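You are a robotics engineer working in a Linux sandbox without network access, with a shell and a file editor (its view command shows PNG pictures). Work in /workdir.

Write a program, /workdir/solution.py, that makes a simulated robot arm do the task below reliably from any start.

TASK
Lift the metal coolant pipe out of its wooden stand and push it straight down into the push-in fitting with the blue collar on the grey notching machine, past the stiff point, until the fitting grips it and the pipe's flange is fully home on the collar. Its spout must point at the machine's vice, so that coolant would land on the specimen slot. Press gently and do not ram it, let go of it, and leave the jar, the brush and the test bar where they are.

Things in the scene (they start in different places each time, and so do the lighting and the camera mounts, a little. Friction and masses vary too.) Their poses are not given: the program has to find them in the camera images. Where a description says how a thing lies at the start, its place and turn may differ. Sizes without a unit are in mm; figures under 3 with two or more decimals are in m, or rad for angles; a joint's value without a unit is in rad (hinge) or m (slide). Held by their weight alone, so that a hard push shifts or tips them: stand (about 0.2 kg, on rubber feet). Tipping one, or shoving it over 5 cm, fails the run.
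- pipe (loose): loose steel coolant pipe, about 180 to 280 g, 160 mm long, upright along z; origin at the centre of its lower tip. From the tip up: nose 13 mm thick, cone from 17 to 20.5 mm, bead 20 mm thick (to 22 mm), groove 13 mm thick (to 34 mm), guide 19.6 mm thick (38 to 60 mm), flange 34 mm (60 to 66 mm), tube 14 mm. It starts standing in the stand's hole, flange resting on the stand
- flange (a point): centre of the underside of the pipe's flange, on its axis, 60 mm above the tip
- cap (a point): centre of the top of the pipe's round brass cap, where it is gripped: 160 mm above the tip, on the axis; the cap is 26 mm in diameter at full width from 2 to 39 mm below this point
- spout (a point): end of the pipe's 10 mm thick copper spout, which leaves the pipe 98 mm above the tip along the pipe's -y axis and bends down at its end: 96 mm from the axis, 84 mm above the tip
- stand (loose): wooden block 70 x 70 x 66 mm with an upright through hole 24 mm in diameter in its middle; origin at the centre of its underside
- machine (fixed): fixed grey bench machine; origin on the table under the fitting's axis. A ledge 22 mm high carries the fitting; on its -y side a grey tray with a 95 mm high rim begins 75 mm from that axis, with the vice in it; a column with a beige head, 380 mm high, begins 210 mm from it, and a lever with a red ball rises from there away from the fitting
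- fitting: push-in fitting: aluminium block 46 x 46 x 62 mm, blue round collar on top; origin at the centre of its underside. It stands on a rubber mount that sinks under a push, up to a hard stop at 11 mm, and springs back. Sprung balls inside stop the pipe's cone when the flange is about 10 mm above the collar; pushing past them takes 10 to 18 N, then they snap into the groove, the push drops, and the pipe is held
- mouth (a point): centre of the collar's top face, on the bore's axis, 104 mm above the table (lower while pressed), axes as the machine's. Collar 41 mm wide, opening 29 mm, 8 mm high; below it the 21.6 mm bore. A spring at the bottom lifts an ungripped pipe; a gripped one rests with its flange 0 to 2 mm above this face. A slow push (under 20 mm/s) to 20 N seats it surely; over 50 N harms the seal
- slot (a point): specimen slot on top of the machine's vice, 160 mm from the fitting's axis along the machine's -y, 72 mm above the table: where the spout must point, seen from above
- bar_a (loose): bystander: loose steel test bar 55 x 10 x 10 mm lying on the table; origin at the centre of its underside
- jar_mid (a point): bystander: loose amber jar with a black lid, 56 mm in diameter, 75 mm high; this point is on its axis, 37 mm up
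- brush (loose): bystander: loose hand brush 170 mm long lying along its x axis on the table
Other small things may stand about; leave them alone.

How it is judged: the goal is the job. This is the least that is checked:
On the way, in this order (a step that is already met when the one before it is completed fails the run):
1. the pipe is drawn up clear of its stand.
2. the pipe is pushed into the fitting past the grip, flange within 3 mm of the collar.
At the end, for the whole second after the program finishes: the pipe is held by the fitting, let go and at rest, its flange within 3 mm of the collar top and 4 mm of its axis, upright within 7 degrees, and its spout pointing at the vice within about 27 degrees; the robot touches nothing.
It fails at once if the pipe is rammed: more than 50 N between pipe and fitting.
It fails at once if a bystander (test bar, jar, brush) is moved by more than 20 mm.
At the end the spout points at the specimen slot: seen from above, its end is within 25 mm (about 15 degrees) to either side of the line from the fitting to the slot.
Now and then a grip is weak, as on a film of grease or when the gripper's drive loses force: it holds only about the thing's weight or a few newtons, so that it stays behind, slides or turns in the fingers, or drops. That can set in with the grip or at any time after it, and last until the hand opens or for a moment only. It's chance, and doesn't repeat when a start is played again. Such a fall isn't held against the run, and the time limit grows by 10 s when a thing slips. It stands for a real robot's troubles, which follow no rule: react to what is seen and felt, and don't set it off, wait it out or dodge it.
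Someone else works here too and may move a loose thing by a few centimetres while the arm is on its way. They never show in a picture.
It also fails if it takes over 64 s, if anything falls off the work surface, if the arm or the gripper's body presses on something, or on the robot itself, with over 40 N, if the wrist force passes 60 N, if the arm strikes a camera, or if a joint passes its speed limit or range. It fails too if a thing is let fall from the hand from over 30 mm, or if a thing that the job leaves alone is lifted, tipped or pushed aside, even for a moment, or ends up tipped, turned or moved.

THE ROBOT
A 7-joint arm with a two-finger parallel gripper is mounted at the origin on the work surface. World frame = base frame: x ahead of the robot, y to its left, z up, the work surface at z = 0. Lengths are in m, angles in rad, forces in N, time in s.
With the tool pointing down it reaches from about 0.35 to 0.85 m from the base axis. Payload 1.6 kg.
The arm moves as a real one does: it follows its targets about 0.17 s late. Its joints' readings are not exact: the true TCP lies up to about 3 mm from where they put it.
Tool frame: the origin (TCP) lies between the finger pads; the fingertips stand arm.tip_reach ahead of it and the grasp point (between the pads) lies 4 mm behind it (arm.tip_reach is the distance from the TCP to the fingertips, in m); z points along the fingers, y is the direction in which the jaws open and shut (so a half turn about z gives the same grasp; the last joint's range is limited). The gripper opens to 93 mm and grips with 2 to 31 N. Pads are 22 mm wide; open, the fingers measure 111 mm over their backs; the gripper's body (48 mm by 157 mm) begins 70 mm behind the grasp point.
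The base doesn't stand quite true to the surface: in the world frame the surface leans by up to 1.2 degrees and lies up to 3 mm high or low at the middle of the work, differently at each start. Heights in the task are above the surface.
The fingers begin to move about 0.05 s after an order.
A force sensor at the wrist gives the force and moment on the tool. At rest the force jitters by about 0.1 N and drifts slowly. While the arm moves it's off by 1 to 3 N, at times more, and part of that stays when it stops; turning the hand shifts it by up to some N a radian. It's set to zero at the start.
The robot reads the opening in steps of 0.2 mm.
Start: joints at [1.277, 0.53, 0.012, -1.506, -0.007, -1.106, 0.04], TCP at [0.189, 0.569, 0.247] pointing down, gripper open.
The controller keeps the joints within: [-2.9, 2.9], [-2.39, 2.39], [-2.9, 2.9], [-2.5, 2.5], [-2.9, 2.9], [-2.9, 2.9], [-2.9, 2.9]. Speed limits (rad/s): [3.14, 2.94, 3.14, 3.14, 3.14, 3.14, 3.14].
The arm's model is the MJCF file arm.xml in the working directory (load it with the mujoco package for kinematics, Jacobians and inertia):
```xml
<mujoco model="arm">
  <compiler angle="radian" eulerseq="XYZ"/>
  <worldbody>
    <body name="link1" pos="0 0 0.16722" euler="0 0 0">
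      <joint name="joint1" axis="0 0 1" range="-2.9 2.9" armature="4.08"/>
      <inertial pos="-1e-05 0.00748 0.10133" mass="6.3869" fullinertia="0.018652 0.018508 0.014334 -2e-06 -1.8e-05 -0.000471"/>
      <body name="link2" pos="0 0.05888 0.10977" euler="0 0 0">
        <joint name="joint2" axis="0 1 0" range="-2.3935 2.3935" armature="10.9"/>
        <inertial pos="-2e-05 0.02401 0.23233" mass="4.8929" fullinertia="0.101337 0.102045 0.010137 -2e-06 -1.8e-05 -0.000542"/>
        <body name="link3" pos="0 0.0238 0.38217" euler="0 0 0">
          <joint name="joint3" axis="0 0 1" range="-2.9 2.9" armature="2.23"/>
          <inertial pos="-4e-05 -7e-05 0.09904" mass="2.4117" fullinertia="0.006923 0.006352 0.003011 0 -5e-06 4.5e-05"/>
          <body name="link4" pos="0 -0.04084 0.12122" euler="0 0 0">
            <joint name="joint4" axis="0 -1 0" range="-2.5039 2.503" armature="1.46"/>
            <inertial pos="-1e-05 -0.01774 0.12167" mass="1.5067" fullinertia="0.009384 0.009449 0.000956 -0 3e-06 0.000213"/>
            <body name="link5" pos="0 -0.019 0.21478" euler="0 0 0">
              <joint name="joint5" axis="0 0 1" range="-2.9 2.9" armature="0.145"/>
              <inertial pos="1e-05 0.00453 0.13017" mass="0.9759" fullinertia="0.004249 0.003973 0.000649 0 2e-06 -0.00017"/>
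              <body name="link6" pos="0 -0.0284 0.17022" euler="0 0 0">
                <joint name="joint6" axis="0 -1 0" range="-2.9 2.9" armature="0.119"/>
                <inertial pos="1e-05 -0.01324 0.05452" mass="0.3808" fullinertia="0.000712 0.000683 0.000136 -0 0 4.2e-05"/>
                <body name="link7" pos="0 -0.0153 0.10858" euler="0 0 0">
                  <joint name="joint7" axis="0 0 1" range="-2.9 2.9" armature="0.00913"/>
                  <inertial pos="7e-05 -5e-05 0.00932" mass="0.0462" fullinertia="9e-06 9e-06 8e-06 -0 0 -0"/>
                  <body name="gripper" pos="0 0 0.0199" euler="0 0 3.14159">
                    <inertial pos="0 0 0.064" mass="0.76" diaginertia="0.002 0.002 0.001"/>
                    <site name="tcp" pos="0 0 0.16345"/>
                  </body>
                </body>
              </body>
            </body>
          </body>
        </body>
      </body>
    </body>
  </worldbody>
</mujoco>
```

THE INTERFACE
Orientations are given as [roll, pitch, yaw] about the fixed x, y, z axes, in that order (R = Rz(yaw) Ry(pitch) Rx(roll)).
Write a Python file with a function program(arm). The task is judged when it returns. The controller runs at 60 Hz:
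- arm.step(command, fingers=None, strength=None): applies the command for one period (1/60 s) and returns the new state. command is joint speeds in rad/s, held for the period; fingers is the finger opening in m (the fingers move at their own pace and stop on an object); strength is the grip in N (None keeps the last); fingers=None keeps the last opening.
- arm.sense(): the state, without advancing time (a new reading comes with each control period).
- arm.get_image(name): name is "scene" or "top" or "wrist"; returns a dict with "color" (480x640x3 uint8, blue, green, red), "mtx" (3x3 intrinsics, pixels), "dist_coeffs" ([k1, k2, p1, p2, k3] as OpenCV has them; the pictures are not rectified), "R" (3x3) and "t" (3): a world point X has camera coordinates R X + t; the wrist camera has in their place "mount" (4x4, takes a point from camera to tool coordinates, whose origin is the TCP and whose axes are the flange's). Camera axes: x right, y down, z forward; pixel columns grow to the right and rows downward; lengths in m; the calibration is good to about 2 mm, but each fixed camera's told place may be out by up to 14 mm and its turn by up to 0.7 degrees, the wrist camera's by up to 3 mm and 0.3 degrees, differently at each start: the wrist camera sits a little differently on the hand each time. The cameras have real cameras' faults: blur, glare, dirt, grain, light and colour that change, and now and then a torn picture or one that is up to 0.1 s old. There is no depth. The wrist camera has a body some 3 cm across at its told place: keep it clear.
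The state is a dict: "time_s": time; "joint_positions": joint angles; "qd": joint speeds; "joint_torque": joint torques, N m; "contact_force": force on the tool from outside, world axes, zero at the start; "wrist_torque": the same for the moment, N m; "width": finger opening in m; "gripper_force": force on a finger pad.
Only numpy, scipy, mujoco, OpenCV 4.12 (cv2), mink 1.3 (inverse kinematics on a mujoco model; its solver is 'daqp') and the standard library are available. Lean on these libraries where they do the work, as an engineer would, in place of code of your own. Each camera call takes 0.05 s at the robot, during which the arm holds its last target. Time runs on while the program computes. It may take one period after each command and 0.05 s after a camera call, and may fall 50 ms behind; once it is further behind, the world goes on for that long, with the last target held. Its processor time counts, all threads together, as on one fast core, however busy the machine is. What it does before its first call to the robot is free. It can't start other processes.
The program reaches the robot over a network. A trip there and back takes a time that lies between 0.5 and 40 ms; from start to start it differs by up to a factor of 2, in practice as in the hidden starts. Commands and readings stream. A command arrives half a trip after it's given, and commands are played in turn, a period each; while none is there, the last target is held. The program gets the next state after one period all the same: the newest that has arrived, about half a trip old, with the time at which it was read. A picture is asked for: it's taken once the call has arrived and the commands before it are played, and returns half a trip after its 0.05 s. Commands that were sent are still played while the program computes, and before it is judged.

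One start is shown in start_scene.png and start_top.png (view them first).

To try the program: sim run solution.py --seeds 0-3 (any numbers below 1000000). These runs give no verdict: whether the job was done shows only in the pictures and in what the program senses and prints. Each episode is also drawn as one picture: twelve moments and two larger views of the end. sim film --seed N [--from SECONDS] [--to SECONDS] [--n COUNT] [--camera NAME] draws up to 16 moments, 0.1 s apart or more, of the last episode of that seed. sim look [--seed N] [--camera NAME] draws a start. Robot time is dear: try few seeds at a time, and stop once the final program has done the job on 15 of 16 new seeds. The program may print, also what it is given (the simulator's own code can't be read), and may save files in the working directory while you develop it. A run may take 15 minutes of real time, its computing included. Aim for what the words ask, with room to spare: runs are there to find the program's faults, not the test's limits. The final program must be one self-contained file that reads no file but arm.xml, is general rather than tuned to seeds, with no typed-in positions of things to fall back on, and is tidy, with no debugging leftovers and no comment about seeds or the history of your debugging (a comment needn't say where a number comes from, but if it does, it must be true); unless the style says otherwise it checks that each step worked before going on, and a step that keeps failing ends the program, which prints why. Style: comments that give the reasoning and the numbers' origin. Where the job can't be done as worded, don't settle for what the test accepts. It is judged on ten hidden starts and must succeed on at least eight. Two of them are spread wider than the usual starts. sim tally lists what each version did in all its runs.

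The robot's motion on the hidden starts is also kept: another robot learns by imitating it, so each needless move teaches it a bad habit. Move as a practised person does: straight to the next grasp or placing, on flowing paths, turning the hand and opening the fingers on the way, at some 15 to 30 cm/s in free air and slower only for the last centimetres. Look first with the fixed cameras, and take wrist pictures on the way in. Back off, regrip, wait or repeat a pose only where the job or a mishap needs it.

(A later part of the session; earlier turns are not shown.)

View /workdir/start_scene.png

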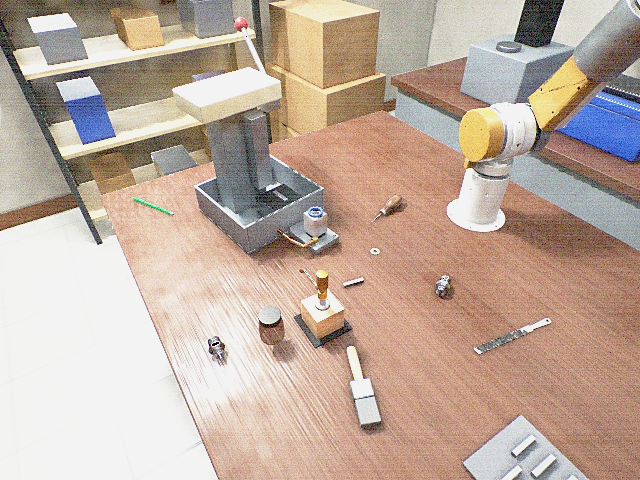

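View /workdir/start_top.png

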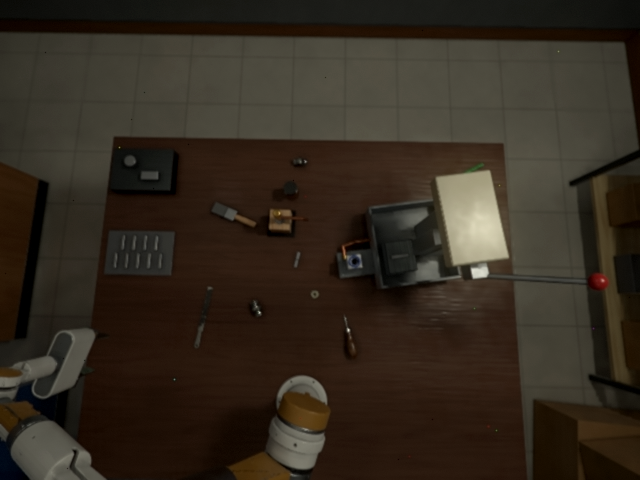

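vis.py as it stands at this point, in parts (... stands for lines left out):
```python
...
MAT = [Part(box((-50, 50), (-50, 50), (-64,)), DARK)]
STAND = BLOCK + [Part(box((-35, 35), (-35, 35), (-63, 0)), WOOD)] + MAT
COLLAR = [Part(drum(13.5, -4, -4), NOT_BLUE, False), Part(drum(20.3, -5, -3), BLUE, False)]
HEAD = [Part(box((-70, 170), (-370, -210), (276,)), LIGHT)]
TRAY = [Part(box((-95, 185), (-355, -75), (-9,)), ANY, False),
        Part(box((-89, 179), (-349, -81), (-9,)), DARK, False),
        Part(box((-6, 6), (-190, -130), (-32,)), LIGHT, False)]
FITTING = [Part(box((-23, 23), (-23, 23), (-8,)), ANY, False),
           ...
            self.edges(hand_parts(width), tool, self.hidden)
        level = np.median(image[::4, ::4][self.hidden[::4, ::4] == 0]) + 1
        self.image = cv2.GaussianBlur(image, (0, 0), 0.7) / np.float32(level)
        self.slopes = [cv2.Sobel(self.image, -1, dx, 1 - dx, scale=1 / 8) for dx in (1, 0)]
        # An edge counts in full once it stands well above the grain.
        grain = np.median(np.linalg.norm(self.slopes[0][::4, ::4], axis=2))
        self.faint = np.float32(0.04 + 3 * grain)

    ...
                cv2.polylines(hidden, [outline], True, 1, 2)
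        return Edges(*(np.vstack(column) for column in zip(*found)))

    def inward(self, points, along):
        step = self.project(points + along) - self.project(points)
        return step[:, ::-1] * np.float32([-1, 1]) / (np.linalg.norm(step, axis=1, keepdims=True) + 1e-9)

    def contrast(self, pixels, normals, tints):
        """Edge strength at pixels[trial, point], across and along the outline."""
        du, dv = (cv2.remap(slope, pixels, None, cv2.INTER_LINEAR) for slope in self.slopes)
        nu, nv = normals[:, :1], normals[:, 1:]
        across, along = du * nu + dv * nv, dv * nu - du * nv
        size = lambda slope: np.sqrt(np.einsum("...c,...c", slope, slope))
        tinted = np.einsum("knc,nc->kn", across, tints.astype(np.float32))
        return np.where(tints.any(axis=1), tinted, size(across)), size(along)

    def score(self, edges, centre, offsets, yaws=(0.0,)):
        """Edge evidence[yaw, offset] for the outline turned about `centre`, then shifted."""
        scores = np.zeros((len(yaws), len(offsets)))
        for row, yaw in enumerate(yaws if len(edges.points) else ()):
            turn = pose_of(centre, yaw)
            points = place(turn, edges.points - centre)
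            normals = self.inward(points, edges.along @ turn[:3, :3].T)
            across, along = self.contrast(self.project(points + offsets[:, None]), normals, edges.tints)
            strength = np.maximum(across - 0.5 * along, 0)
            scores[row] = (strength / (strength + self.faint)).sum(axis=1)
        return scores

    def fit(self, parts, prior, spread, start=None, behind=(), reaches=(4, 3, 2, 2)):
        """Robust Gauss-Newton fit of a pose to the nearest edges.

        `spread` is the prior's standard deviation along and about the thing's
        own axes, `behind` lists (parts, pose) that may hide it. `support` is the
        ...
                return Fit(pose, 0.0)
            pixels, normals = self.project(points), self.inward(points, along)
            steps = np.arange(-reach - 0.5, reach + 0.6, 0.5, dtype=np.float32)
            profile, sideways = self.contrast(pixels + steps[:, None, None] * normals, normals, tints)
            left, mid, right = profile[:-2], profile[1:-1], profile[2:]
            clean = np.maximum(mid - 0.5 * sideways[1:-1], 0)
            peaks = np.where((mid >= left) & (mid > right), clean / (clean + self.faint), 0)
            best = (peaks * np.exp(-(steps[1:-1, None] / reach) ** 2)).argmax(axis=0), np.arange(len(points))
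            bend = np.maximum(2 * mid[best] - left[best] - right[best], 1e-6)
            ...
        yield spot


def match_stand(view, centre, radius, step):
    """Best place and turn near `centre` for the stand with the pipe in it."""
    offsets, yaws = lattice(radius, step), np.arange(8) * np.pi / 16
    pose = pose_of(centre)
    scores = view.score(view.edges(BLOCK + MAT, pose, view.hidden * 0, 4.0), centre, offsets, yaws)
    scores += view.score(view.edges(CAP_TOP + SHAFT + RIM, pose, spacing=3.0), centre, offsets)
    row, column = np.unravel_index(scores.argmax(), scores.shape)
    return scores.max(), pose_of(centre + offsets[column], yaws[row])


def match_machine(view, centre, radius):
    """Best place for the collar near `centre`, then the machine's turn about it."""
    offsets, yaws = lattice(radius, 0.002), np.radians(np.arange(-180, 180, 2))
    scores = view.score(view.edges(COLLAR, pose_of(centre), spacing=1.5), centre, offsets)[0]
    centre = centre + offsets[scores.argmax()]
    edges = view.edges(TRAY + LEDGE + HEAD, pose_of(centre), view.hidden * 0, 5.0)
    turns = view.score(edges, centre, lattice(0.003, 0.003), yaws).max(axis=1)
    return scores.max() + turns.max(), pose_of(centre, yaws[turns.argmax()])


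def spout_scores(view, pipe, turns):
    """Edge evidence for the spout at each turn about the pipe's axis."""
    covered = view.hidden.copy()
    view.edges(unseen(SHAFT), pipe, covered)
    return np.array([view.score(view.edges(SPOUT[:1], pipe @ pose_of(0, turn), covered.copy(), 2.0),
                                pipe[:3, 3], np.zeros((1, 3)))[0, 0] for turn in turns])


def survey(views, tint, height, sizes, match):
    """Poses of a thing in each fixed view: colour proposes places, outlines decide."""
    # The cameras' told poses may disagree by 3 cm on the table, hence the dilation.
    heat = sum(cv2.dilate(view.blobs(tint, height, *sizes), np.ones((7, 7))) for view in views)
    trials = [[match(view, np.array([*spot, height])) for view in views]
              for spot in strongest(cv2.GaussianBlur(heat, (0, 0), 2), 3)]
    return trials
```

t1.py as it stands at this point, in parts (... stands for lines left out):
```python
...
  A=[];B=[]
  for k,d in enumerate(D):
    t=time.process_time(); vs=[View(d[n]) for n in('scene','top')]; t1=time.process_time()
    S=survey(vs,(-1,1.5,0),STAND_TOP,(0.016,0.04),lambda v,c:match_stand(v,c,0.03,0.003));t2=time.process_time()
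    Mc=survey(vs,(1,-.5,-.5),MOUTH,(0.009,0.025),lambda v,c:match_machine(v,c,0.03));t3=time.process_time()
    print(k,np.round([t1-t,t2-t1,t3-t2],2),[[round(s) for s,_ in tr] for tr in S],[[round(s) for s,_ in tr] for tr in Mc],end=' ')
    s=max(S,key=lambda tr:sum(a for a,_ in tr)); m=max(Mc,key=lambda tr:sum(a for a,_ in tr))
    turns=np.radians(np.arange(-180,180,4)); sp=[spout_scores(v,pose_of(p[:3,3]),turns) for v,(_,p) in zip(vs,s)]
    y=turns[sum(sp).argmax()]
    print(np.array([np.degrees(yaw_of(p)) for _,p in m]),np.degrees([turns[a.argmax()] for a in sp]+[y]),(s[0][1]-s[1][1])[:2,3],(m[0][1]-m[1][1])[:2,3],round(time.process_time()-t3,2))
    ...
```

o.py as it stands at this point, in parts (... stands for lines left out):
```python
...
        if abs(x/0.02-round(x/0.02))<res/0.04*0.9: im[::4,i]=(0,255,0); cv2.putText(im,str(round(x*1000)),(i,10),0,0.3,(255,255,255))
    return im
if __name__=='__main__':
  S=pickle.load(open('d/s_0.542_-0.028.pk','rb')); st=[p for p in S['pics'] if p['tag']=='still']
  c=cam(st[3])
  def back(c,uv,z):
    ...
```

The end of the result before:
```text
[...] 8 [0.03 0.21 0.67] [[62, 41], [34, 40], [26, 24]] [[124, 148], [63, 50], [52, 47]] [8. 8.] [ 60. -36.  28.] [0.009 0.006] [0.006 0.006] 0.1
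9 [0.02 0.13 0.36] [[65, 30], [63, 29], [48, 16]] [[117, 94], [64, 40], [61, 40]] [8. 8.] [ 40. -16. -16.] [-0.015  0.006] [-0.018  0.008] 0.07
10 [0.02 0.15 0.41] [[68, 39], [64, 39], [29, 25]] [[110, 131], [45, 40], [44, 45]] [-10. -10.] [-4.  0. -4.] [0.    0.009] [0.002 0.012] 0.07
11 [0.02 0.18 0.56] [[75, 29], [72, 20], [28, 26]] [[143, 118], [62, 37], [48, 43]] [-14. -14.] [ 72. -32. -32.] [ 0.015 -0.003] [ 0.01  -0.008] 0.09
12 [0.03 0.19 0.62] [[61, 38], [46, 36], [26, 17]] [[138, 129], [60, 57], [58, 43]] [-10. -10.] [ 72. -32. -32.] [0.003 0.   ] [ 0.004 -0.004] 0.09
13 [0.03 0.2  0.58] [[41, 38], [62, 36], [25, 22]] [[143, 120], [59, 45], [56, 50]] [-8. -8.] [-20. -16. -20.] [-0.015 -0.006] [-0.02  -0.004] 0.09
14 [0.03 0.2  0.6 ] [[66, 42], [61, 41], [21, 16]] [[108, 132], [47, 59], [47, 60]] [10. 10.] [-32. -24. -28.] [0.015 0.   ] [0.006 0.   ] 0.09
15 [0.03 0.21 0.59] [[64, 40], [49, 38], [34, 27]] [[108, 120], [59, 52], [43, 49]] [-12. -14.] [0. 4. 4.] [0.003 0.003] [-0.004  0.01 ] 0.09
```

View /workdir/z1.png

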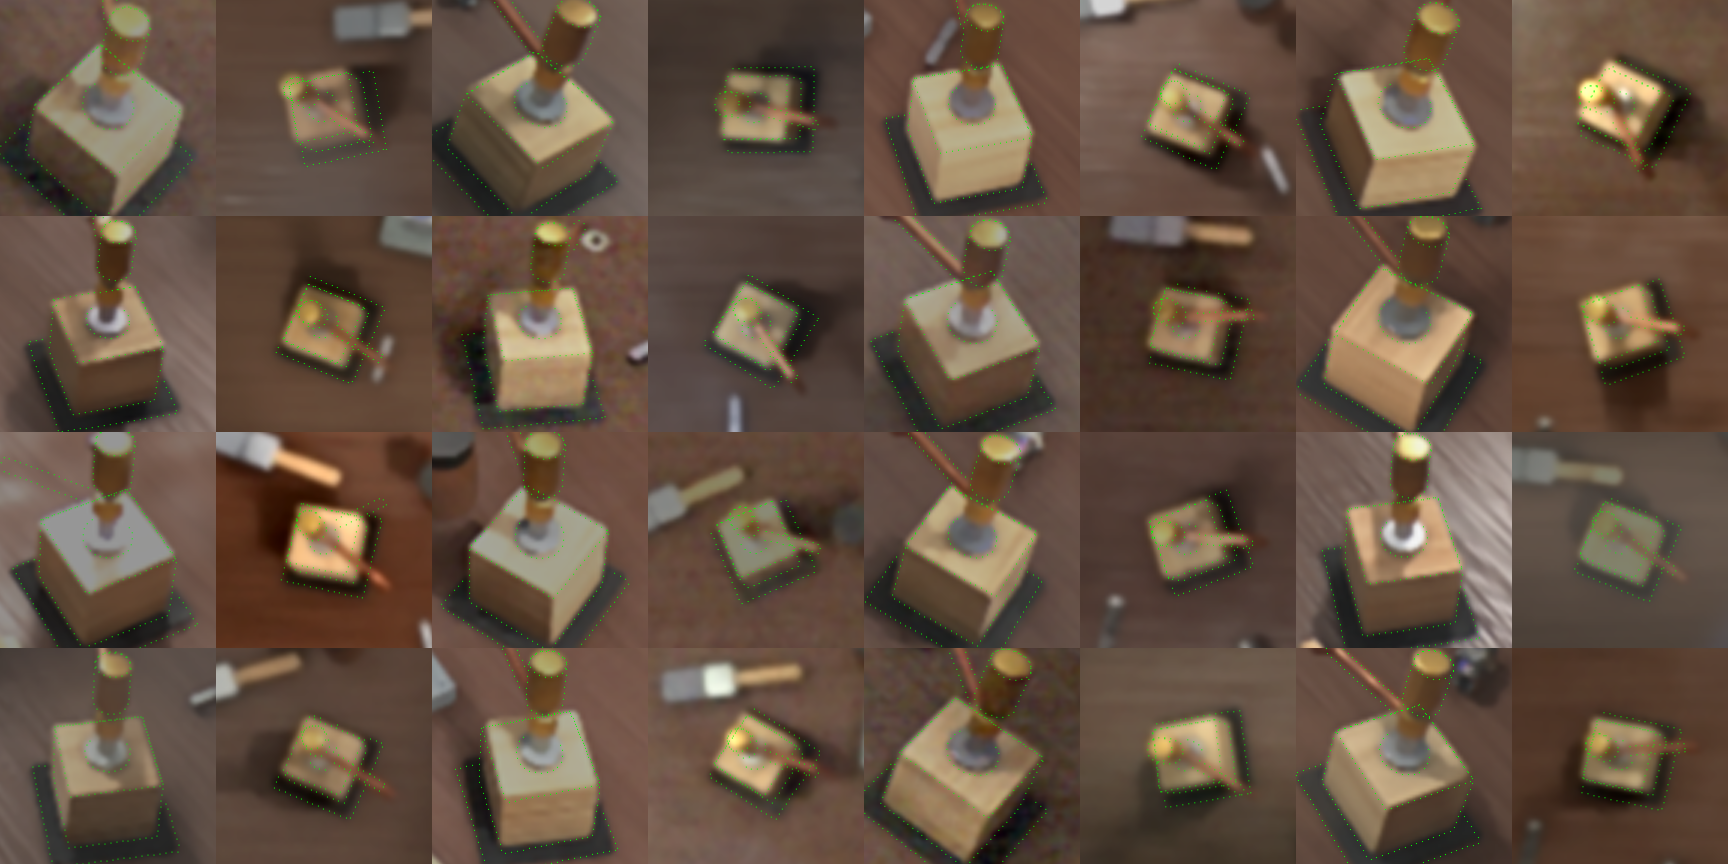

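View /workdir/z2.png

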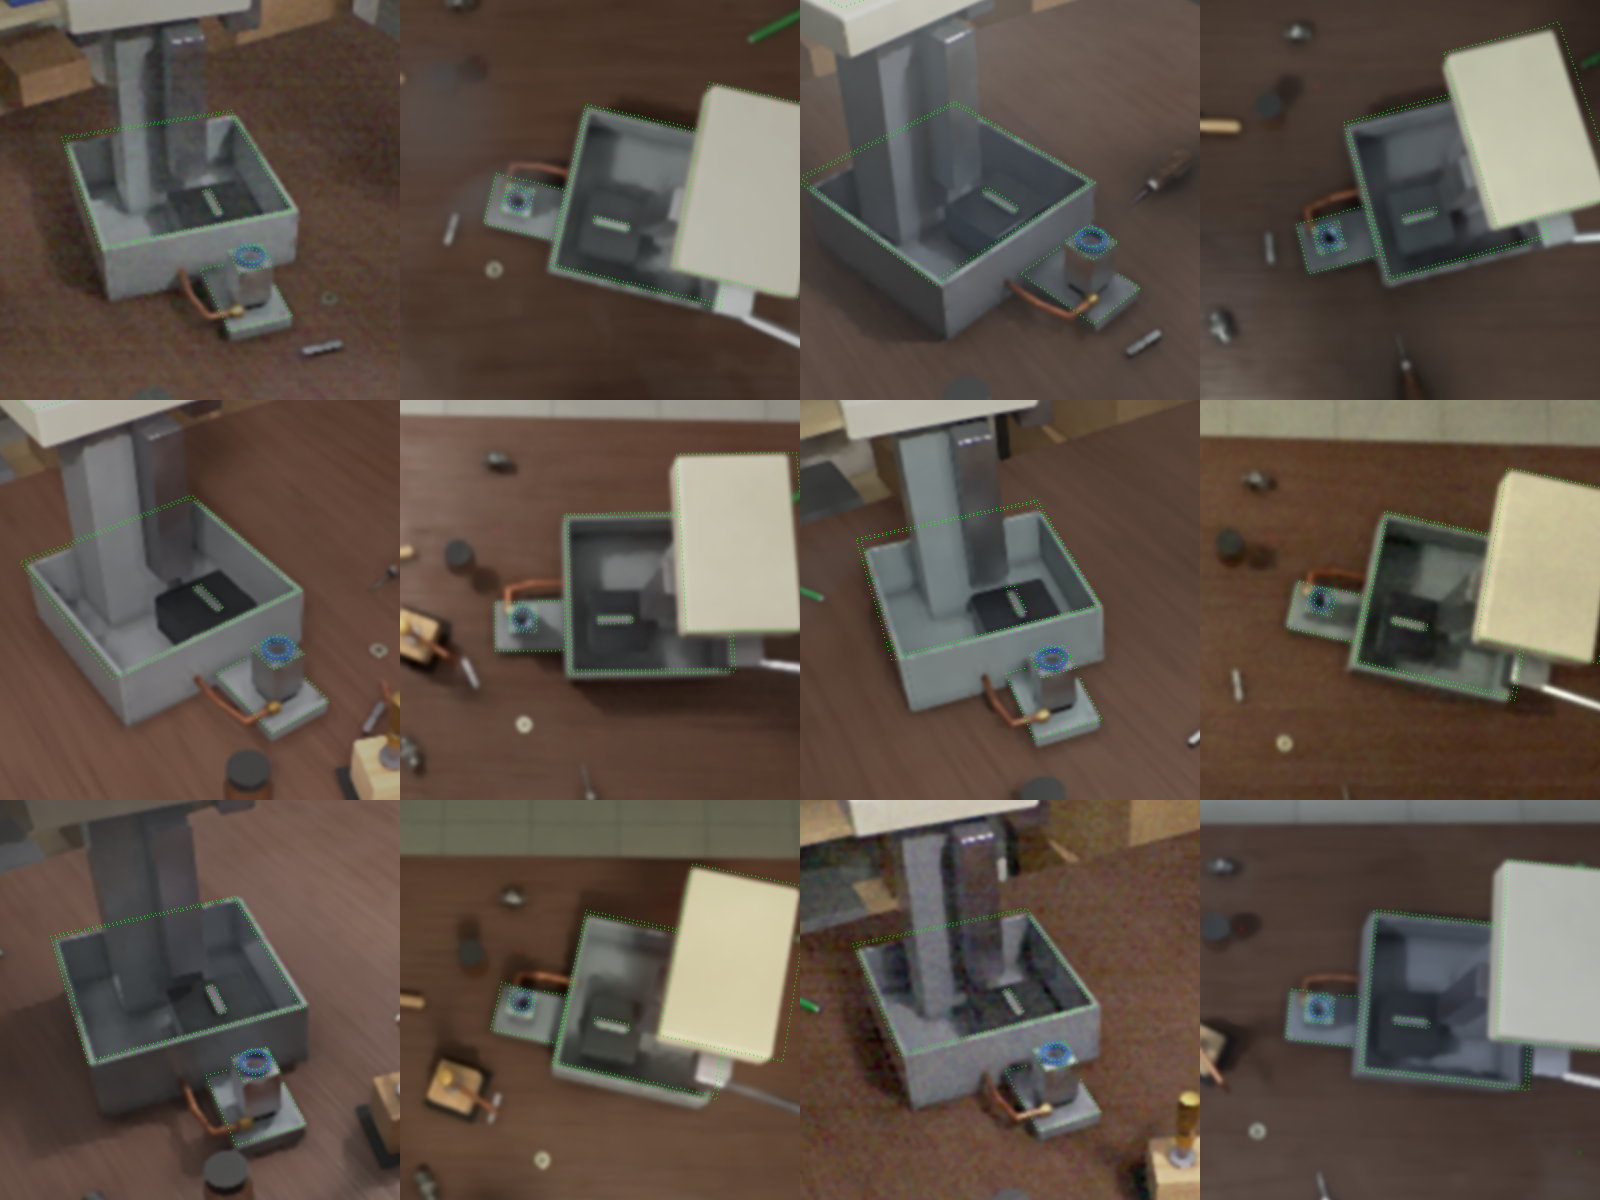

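```bash
cd /workdir; python - <<'E'
s=open('vis.py').read()
s=s.replace("box((-70, 170), (-370, -210), (276,))","box((-70, 168), (-362, -214), (276,))").replace("(-355, -75)","(-345, -75)").replace("(-349, -81)","(-339, -81)").replace("(-95, 185)","(-96, 184)").replace("(-89, 179)","(-90, 178)")
a=s.index("    def inward");b=s.index("    def fit(")
s=s[:a]+'''    def inward(self, points, along):
        step = self.project(points + along) - self.project(points)
        return step[..., ::-1] * np.float32([-1, 1]) / (np.linalg.norm(step, axis=-1, keepdims=True) + 1e-9)

    def contrast(self, pixels, normals, tints):
        """Colour slope across the outline at pixels[..., point], and the evidence (0 to 1) of an edge."""
        rows = pixels.reshape(-1, *pixels.shape[-2:])
        nu, nv = normals[..., 0], normals[..., 1]
        tinted = across = along = 0
        for (by_u, by_v), tint in zip(self.slopes, tints.T.astype(np.float32)):
            du, dv = (cv2.remap(slope, rows, None, cv2.INTER_LINEAR).reshape(pixels.shape[:-1])
                      for slope in (by_u, by_v))
            inwards = du * nu + dv * nv
            tinted, across, along = tinted + tint * inwards, across + inwards ** 2, along + (dv * nu - du * nv) ** 2
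        slope = np.where(tints.any(axis=1), tinted, np.sqrt(across))
        clean = np.maximum(slope - 0.5 * np.sqrt(along), 0)  # clutter slopes along the outline too
        return slope, clean / (clean + self.faint)

    def evidence(self, edges, centre, offsets, yaws=(0.0,)):
        """Edge evidence[yaw, offset, point] for an outline turned about `centre`, then shifted."""
        if not len(edges.points):
            return np.zeros((len(yaws), len(offsets), 0))
        turns = Rotation.from_rotvec(np.outer(yaws, UP)).as_matrix().transpose(0, 2, 1)[:, None]
        points = (edges.points - centre) @ turns + centre
        normals = self.inward(points, edges.along @ turns)
        return self.contrast(self.project(points + offsets[:, None]), normals, edges.tints)[1]

'''+s[b:]
s=s.replace('''            profile, sideways = self.contrast''','''            profile, evidence = self.contrast''').replace('''            clean = np.maximum(mid - 0.5 * sideways[1:-1], 0)
''','').replace("clean / (clean + self.faint), 0)","evidence[1:-1], 0)")
s=s.replace('''        self.slopes = [cv2.Sobel(self.image, -1, dx, 1 - dx, scale=1 / 8) for dx in (1, 0)]''','''        self.slopes = [[cv2.Sobel(channel, -1, dx, 1 - dx, scale=1 / 8) for dx in (1, 0)]
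                       for channel in cv2.split(self.image)]''').replace("np.linalg.norm(self.slopes[0][::4, ::4], axis=2)","np.linalg.norm([by_u[::4, ::4] for by_u, _ in self.slopes], axis=0)")
a=s.index("def match_stand")
s=s[:a]+'''def match_stand(view, centre, radius, step):
    """Best place and turn near `centre` for the stand with the pipe in it."""
    offsets, yaws = lattice(radius, step), np.arange(8) * np.pi / 16
    pose = pose_of(centre)
    squares = view.edges(BLOCK + MAT, pose, np.zeros_like(view.hidden), 5.0)
    pipe = view.edges(CAP_TOP + SHAFT + RIM, pose)
    scores = view.evidence(squares, centre, offsets, yaws).sum(2) + view.evidence(pipe, centre, offsets).sum(2)
    row, column = np.unravel_index(scores.argmax(), scores.shape)
    return scores.max(), pose_of(centre + offsets[column], yaws[row])


def match_machine(view, centre, radius, step):
    """Best place for the collar near `centre`, then the machine's turn about it."""
    offsets, yaws = lattice(radius, step), np.radians(np.arange(-180, 180, 2))
    scores = view.evidence(view.edges(COLLAR, pose_of(centre), spacing=2.0), centre, offsets).sum(2)
    centre = centre + offsets[scores.argmax()]
    edges = view.edges(TRAY + LEDGE + HEAD, pose_of(centre), np.zeros_like(view.hidden), 8.0)
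    turns = view.evidence(edges, centre, lattice(0, step), yaws).sum(2)
    return scores.max() + turns.max(), pose_of(centre, yaws[turns.argmax()])


TURNS = np.radians(np.arange(-180, 180, 2))


def spout_scores(view, flange):
    """Evidence for the spout of an upright pipe at each of TURNS; both its sides must show."""
    reach = np.arange(-80, -18, 3)
    sides = [Edges(flange + box((5.5 * side,), reach, (38,)), np.tile([0, -0.001 * side, 0], (len(reach), 1)),
                   np.tile(COPPER, (len(reach), 1))) for side in (-1, 1)]
    left, right = (view.evidence(side, flange, np.zeros((1, 3)), TURNS)[:, 0] for side in sides)
    return np.sqrt(left * right).mean(axis=1)


def survey(views, tint, height, sizes, match):
    """Poses of a thing in each fixed view: colour proposes places, outlines decide."""
    # The cameras' told poses may disagree by 3 cm on the table, hence the dilation.
    heat = sum(cv2.dilate(view.blobs(tint, height, *sizes), np.ones((7, 7))) for view in views)
    trials = [[match(view, np.array([*spot, height])) for view in views]
              for spot in strongest(cv2.GaussianBlur(heat, (0, 0), 2), 3)]
    return trials

def see_standing(view, guess):
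    near = np.linalg.norm(GRID - guess[:2], axis=2) < 0.09
    spot = next(strongest(view.blobs((-1,1.5,0), guess[2], 0.016, 0.04), 1, near))
    _, stand = max((match_stand(view, centre, 0.016, 0.004) for centre in (guess, np.array([*spot, guess[2]]))), key=lambda m:m[0])
    both = view.fit(CAP_TOP + SHAFT + RIM + STAND, stand, (0.01, 0.01, 0.008, 0.01, 0.01, 0.2))
    sc = spout_scores(view, both.pose[:3, 3])
    turn = TURNS[sc.argmax()]
    pipe = view.fit(PIPE, both.pose @ pose_of(0, turn - yaw_of(both.pose)), (0.002, 0.002, 0.0005, 0.01, 0.01, 0.1), reaches=(3,2,2))
    return both, pipe, sc.max()

def see_machine(view, guess, behind):
    covered = view.hidden.copy()
    for other, where in behind: view.edges(unseen(other), where, covered)
    offsets = lattice(0.03, 0.002); c=guess[:3,3]
    sc = view.evidence(view.edges(COLLAR, guess, spacing=2.0), c, offsets).sum(2)
    start = guess.copy(); start[:3,3] += offsets[sc.argmax()]
    return view.fit(MACHINE, start, (0.004,0.004,0.006,0.01,0.01,0.05), behind=behind)
'''
open('vis.py','w').write(s)
s=open('t1.py').read()
s=s.replace("match_machine(v,c,0.03)","match_machine(v,c,0.03,0.002)").replace("turns=np.radians(np.arange(-180,180,4)); sp=[spout_scores(v,pose_of(p[:3,3]),turns)","turns=TURNS; sp=[spout_scores(v,p[:3,3])").replace("0.03,0.003","0.032,0.004")
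open('t1.py','w').write(s)
E
cat > t2.py <<'E'
from t1 import *
def eul(p): return np.degrees(Rotation.from_matrix(p[:3,:3]).as_euler('xyz'))
A=[]
for f,g,m in (('d/s_0.542_-0.028.pk',(0.515,0.158),(0.542,-0.028,0.02)),('d/s_0.611_-0.079.pk',(0.458,0.329),(0.611,-0.079,-0.2))):
  S=pickle.load(open(f,'rb'))
  for i,p in enumerate(S['pics']):
    if i<5 or i>22: continue
    t=time.process_time(); v=View(p['im'],p['T'],0.093);t1=time.process_time()
    if i<15:
      b,q,sc=see_standing(v,np.array([*g,0.066]))
      print(i,p['tag'],p['T'][:3,3],b.pose[:3,3]*1000,eul(b.pose),round(b.support,2),'|',q.pose[:3,3]*1000,eul(q.pose),round(q.support,2),round(sc,2),round(t1-t,3),round(time.process_time()-t1,3))
      if i in(5,10,12): A.append(draw(v,[(PIPE,q.pose),(STAND,b.pose)],q.pose[:3,3],60,4))
    else:
      b=see_machine(v,pose_of([*m[:2],0.104],m[2]),())
      print(i,p['tag'],p['T'][:3,3],b.pose[:3,3]*1000,eul(b.pose),round(b.support,2),round(time.process_time()-t1,3))
      if i in(19,): A.append(draw(v,[(MACHINE,b.pose)],b.pose[:3,3]-[0,0.06,0],60,4))
S=pickle.load(open('d/ins.pk','rb'))
for i,p in enumerate(S['pics']):
    w=0.06 if i<2 else 0.025 if i<9 else 0.07
    v=View(p['im'],p['T'],w)
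    if i<3:
      b,q,sc=see_standing(v,np.array([.51,.16,0.066])); print(i,b.pose[:3,3]*1000,eul(b.pose),round(b.support,2),'|',q.pose[:3,3]*1000,eul(q.pose),round(q.support,2),round(sc,2))
      held=np.linalg.inv(p['T'])@q.pose; print(held[:3,3]*1000,eul(held))
    else:
      q=v.fit(PIPE+PLUG*(i<6),p['T']@held if i<10 else pose_of([.5386,-.0283,0.104],0.03),(0.004,0.003,0.008,0.01,0.05,0.2),reaches=(5,4,3,2,2))
      h=np.linalg.inv(p['T'])@q.pose
      b=see_machine(v,pose_of([.542,-.028,0.104],0.03),[(PIPE+PLUG,q.pose)])
      print(i,h[:3,3]*1000,eul(h),round(q.support,2),'tip',place(q.pose,[0,0,-0.06])*1000,'fl',q.pose[:3,3]*1000,b.pose[:3,3]*1000,eul(b.pose),round(b.support,2))
    if i in(1,4,7,10): A.append(draw(v,[(PIPE+PLUG*(i==4),q.pose)]+([(MACHINE,b.pose)] if i>3 else [(STAND,b.pose)]),q.pose[:3,3]-[0,0.03,0],60,4))
cv2.imwrite('z3.png',np.vstack([np.hstack(A[i:i+4]) for i in range(0,12,4)]))
E
export OMP_NUM_THREADS=1; python t1.py; python t2.py
```

View /workdir/z3.png

```text
0 [0.05 0.14 0.14] [[30, 34], [48, 35], [14, 15]] [[79, 101], [28, 31], [27, 25]] [-14. -14.] [-32. -34. -34.] [-0.028 -0.008] [-0.026 -0.01 ] 0.01
1 [0.05 0.13 0.14] [[64, 36], [38, 34], [9, 19]] [[80, 88], [36, 28], [60, 33]] [12. 14.] [-16. -14. -14.] [ 0.024 -0.012] [ 0.022 -0.01 ] 0.01
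2 [0.04 0.15 0.15] [[56, 35], [50, 35], [43, 32]] [[85, 93], [39, 34], [35, 28]] [2. 2.] [-28. -34. -34.] [0.    0.016] [0.006 0.016] 0.01
3 [0.04 0.16 0.11] [[63, 39], [60, 39], [60, 35]] [[80, 85], [37, 30], [61, 33]] [-12. -12.] [-60. -64. -64.] [-0.016  0.008] [-0.012  0.026] 0.01
4 [0.03 0.11 0.07] [[53, 34], [51, 28], [54, 30]] [[121, 79], [34, 40], [22, 32]] [-12. -12.] [ 82. -32. -32.] [-0.004 -0.008] [-0.002 -0.01 ] 0.0
5 [0.02 0.08 0.07] [[43, 31], [41, 31], [16, 21]] [[77, 86], [29, 31], [22, 24]] [-6. -8.] [ 14. -56. -56.] [ 0.004 -0.008] [ 0.008 -0.008] 0.0
6 [0.02 0.09 0.08] [[57, 31], [43, 31], [21, 31]] [[100, 84], [32, 32], [31, 27]] [-2. -4.] [4. 0. 2.] [0.008 0.004] [0.01 0.  ] 0.0
7 [0.02 0.1  0.12] [[62, 37], [60, 37], [61, 25]] [[74, 103], [31, 32], [33, 31]] [-8. -8.] [-10.  -8. -10.] [-0.012  0.008] [-0.01   0.012] 0.01
8 [0.03 0.13 0.12] [[53, 35], [31, 34], [24, 22]] [[74, 98], [39, 30], [30, 27]] [8. 8.] [136. -36. -36.] [0.008 0.008] [0.006 0.004] 0.01
9 [0.03 0.14 0.13] [[57, 25], [56, 25], [45, 15]] [[78, 64], [40, 26], [39, 25]] [8. 8.] [-18. -18. -18.] [-0.016  0.008] [-0.018  0.008] 0.01
10 [0.03 0.14 0.12] [[59, 34], [57, 34], [26, 24]] [[71, 87], [29, 26], [26, 28]] [-12. -10.] [-6. -2. -4.] [0.    0.008] [0.002 0.012] 0.01
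11 [0.03 0.14 0.12] [[65, 26], [63, 20], [25, 24]] [[96, 74], [35, 23], [33, 25]] [-14. -14.] [-32. -34. -32.] [ 0.012 -0.004] [ 0.012 -0.008] 0.01
12 [0.03 0.12 0.13] [[53, 33], [48, 31], [22, 16]] [[93, 92], [36, 34], [34, 29]] [-10. -10.] [-30. -32. -30.] [0.004 0.   ] [ 0.002 -0.006] 0.01
13 [0.03 0.14 0.13] [[50, 32], [57, 33], [23, 21]] [[98, 74], [37, 29], [34, 35]] [-8. -6.] [-20. -16. -18.] [-0.016 -0.008] [-0.02  -0.004] 0.01
14 [0.04 0.14 0.14] [[59, 37], [57, 36], [17, 15]] [[72, 90], [30, 36], [30, 37]] [12. 10.] [-30. -28. -30.] [0.012 0.   ] [0.006 0.002] 0.01
15 [0.04 0.15 0.13] [[56, 35], [51, 34], [35, 27]] [[70, 84], [39, 31], [27, 30]] [-12. -14.] [0. 6. 2.] [0.004 0.004] [-0.004  0.012] 0.01
5 mv [0.387 0.322 0.262] [511.197 145.546  69.374] [-0.778  0.168 66.174] 0.81 | [509.578 145.665  69.343] [ -0.05    0.785 141.12 ] 0.26 0.07 0.011 0.038
6 mv [0.441 0.251 0.266] [514.536 150.684  71.817] [-2.061  0.465 67.807] 0.68 | [513.739 150.774  71.77 ] [ -0.246  -1.999 -30.667] 0.42 0.41 0.005 0.05
7 mv [0.482 0.198 0.269] [516.296 157.125  76.355] [-0.373  1.147 68.606] 0.7 | [515.677 157.358  76.306] [ -1.268  -0.37  -30.833] 0.46 0.42 0.007 0.047
8 mv [0.507 0.168 0.27 ] [515.386 161.566  76.845] [ 0.71   0.541 69.57 ] 0.72 | [515.267 160.353  76.814] [ -1.147   0.335 -32.166] 0.53 0.56 0.007 0.047
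9 mv [0.514 0.159 0.271] [513.059 163.66   75.938] [ 1.189 -0.293 70.218] 0.72 | [512.737 162.491  75.931] [  0.062   1.273 -32.042] 0.48 0.59 0.006 0.042
10 still [0.515 0.158 0.271] [512.513 164.373  75.468] [ 1.233 -0.09  70.31 ] 0.71 | [512.307 163.25   75.462] [ -0.288   1.257 -32.02 ] 0.43 0.59 0.006 0.046
11 still [0.515 0.158 0.211] [512.426 163.86   72.871] [ 1.363 -0.37  70.395] 0.68 | [512.202 162.847  72.847] [ -0.258   1.448 -31.69 ] 0.42 0.59 0.006 0.035
12 still [0.495 0.158 0.201] [511.935 163.899  72.919] [ 1.352  0.069 70.609] 0.79 | [511.596 162.893  72.871] [ -0.796   1.241 -31.934] 0.46 0.54 0.006 0.035
13 mv [0.495 0.157 0.201] [511.829 162.583  73.047] [ 1.308  0.19  70.715] 0.76 | [511.559 161.506  73.   ] [ -0.849   1.239 -31.924] 0.45 0.53 0.004 0.035
14 mv [0.501 0.136 0.21 ] [513.966 157.052  75.636] [ 1.266  0.002 70.353] 0.63 | [513.619 156.013  75.605] [ -0.481   1.355 -32.027] 0.39 0.56 0.005 0.035
15 mv [0.513 0.088 0.231] [539.245 -37.832 108.741] [ 1.928 -1.432  1.577] 0.75 0.016
16 mv [0.527 0.033 0.254] [539.601 -37.772 110.619] [ 0.642 -1.613  2.247] 0.69 0.019
17 mv [ 0.538 -0.01   0.273] [538.891 -34.122 109.7  ] [ 0.202 -1.438  2.429] 0.67 0.017
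18 mv [ 0.542 -0.026  0.28 ] [537.691 -28.957 108.668] [-0.129 -1.174  2.63 ] 0.67 0.019
19 still [ 0.542 -0.028  0.281] [537.31  -27.716 108.15 ] [-0.221 -1.103  2.69 ] 0.65 0.016
20 still [ 0.482 -0.028  0.201] [536.183 -28.304 104.818] [-0.033 -1.237  2.569] 0.66 0.016
21 still [0.542 0.002 0.271] [537.993 -28.09  107.33 ] [-0.278 -1.251  2.609] 0.73 0.014
5 mv [0.352 0.425 0.261] [450.387 307.232  74.92 ] [-0.894  0.217 61.37 ] 0.72 | [450.548 307.657  74.784] [  0.332  -0.93  -64.072] 0.52 0.57 0.004 0.034
6 mv [0.397 0.383 0.265] [458.709 296.532  75.103] [-0.671  0.264 59.322] 0.71 | [458.393 296.573  74.995] [  0.032  -0.754 -66.682] 0.46 0.48 0.004 0.03
7 mv [0.431 0.353 0.268] [453.002 316.134  78.374] [ 0.107  0.69  62.718] 0.75 | [453.065 316.004  78.308] [ -0.79   -0.353 -61.272] 0.58 0.38 0.004 0.026
8 mv [0.451 0.336 0.27 ] [451.293 319.059  77.509] [ 0.734  0.485 63.393] 0.74 | [451.556 318.677  77.439] [ -1.174   0.319 -63.197] 0.52 0.35 0.003 0.026
9 mv [0.457 0.33  0.27 ] [449.95  320.246  76.51 ] [ 1.066  0.389 64.021] 0.69 | [450.436 319.668  76.443] [ -1.195   0.703 -63.115] 0.53 0.33 0.003 0.026
10 still [0.458 0.329 0.27 ] [449.227 321.024  76.616] [ 1.185  0.358 64.219] 0.68 | [449.53  320.473  76.555] [ -1.175   0.857 -60.49 ] 0.52 0.35 0.004 0.027
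11 still [0.458 0.329 0.21 ] [449.223 321.385  76.303] [ 0.089  0.454 64.322] 0.64 | [448.933 320.592  76.27 ] [ -0.487  -0.663 -62.3  ] 0.45 0.18 0.003 0.028
12 still [0.438 0.329 0.2  ] [448.536 321.246  74.865] [ 1.029  0.486 64.372] 0.67 | [448.836 320.148  74.796] [ -1.262   0.725 -59.533] 0.47 0.07 0.004 0.03
13 mv [0.44  0.326 0.201] [449.259 318.203  73.351] [ 0.886  0.167 64.429] 0.64 | [449.594 317.204  73.234] [ -1.051   0.689 -59.181] 0.46 0.1 0.003 0.029
14 mv [0.459 0.281 0.21 ] [455.095 306.503  77.11 ] [ 0.849  0.011 64.2  ] 0.61 | [454.926 305.706  77.038] [ -0.691   0.643 -64.999] 0.41 0.36 0.003 0.03
15 mv [0.501 0.18  0.229] [579.906 -86.476 106.341] [ -0.03   -0.007 -12.479] 0.35 0.009
16 mv [0.554 0.058 0.255] [625.497 -89.009 104.054] [ -0.019   0.028 -12.694] 0.12 0.015
17 mv [ 0.593 -0.038  0.273] [ 607.099 -105.739  108.4  ] [  0.904  -0.287 -12.021] 0.68 0.014
18 mv [ 0.609 -0.076  0.28 ] [601.093 -95.919  99.191] [  1.214  -0.085 -12.432] 0.57 0.014
19 still [ 0.611 -0.079  0.28 ] [600.824 -92.218 104.724] [  0.586  -0.117 -11.53 ] 0.58 0.014
20 still [ 0.551 -0.079  0.2  ] [600.219 -92.158 103.395] [  0.586  -0.092 -11.638] 0.66 0.017
21 still [ 0.611 -0.049  0.27 ] [602.189 -89.026 106.008] [ -0.074   0.108 -11.482] 0.73 0.017
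0 [512.61  163.475  73.615] [ 1.263 -0.168 70.414] 0.65 | [512.468 162.577  73.567] [ -0.184   1.371 -31.286] 0.37 0.53
[  2.46    0.201 157.072] [179.761  -1.429   4.369]
1 [510.575 163.888  68.834] [-0.64  -0.499 70.33 ] 0.72 | [509.795 163.582  68.705] [  0.614  -0.405 -28.517] 0.44 0.45
[-0.519  0.633 75.132] [-179.467    0.332    1.586]
2 [510.798 164.024  70.047] [-0.436 -0.173 70.37 ] 0.81 | [510.901 163.244  70.054] [  0.086  -0.648 -30.736] 0.49 0.47
[ 0.782  0.17  73.537] [-179.961    0.605    3.8  ]
3 [-1.957  0.417 82.685] [-179.893    1.431    5.313] 0.58 tip [509.643 163.603 127.782] fl [508.26  164.286 187.762] [537.273 -23.871 108.352] [-0.316 -1.178  2.428] 0.68
4 [-4.288 -0.369 84.398] [-179.767    0.502    2.059] 0.56 tip [535.277  12.329 126.249] fl [534.666  12.08  186.246] [537.02  -26.968 107.837] [-0.036 -0.973  2.781] 0.63
5 [-4.554  0.527 89.49 ] [-179.778    1.767    2.705] 0.73 tip [536.407 -28.635 116.094] fl [534.48  -28.839 176.063] [537.463 -27.388 108.738] [-0.41  -1.051  2.781] 0.65
6 [-4.037 -0.435 84.491] [-179.799    0.678    1.974] 0.7 tip [535.81  -27.931  91.108] fl [535.019 -28.132 151.103] [537.222 -27.697 107.205] [-0.146 -1.235  2.751] 0.6
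7 [-6.08   0.261 84.8  ] [-179.857   -0.505    2.433] 0.59 tip [535.58  -29.202  25.053] fl [535.67  -29.31   85.053] [539.71  -27.263 105.904] [-0.527 -0.149  2.39 ] 0.58
8 [-4.175 -1.01  81.844] [-179.62    -0.121    1.958] 0.65 tip [534.724 -27.257  36.416] fl [534.783 -27.638  96.414] [537.991 -27.757 105.469] [-0.315 -0.889  2.703] 0.65
9 [-3.447  3.273 85.039] [-179.475    2.15     3.46 ] 0.58 tip [538.051 -31.233  33.26 ] fl [535.715 -31.726  93.213] [537.855 -27.973 105.349] [-0.212 -0.96   2.778] 0.61
10 [ -6.726   2.524 152.703] [-179.153    0.51     2.833] 0.67 tip [532.971 -30.238  25.467] fl [532.369 -31.113  85.457] [537.753 -27.69  105.807] [ 0.039 -1.098  2.418] 0.67
```

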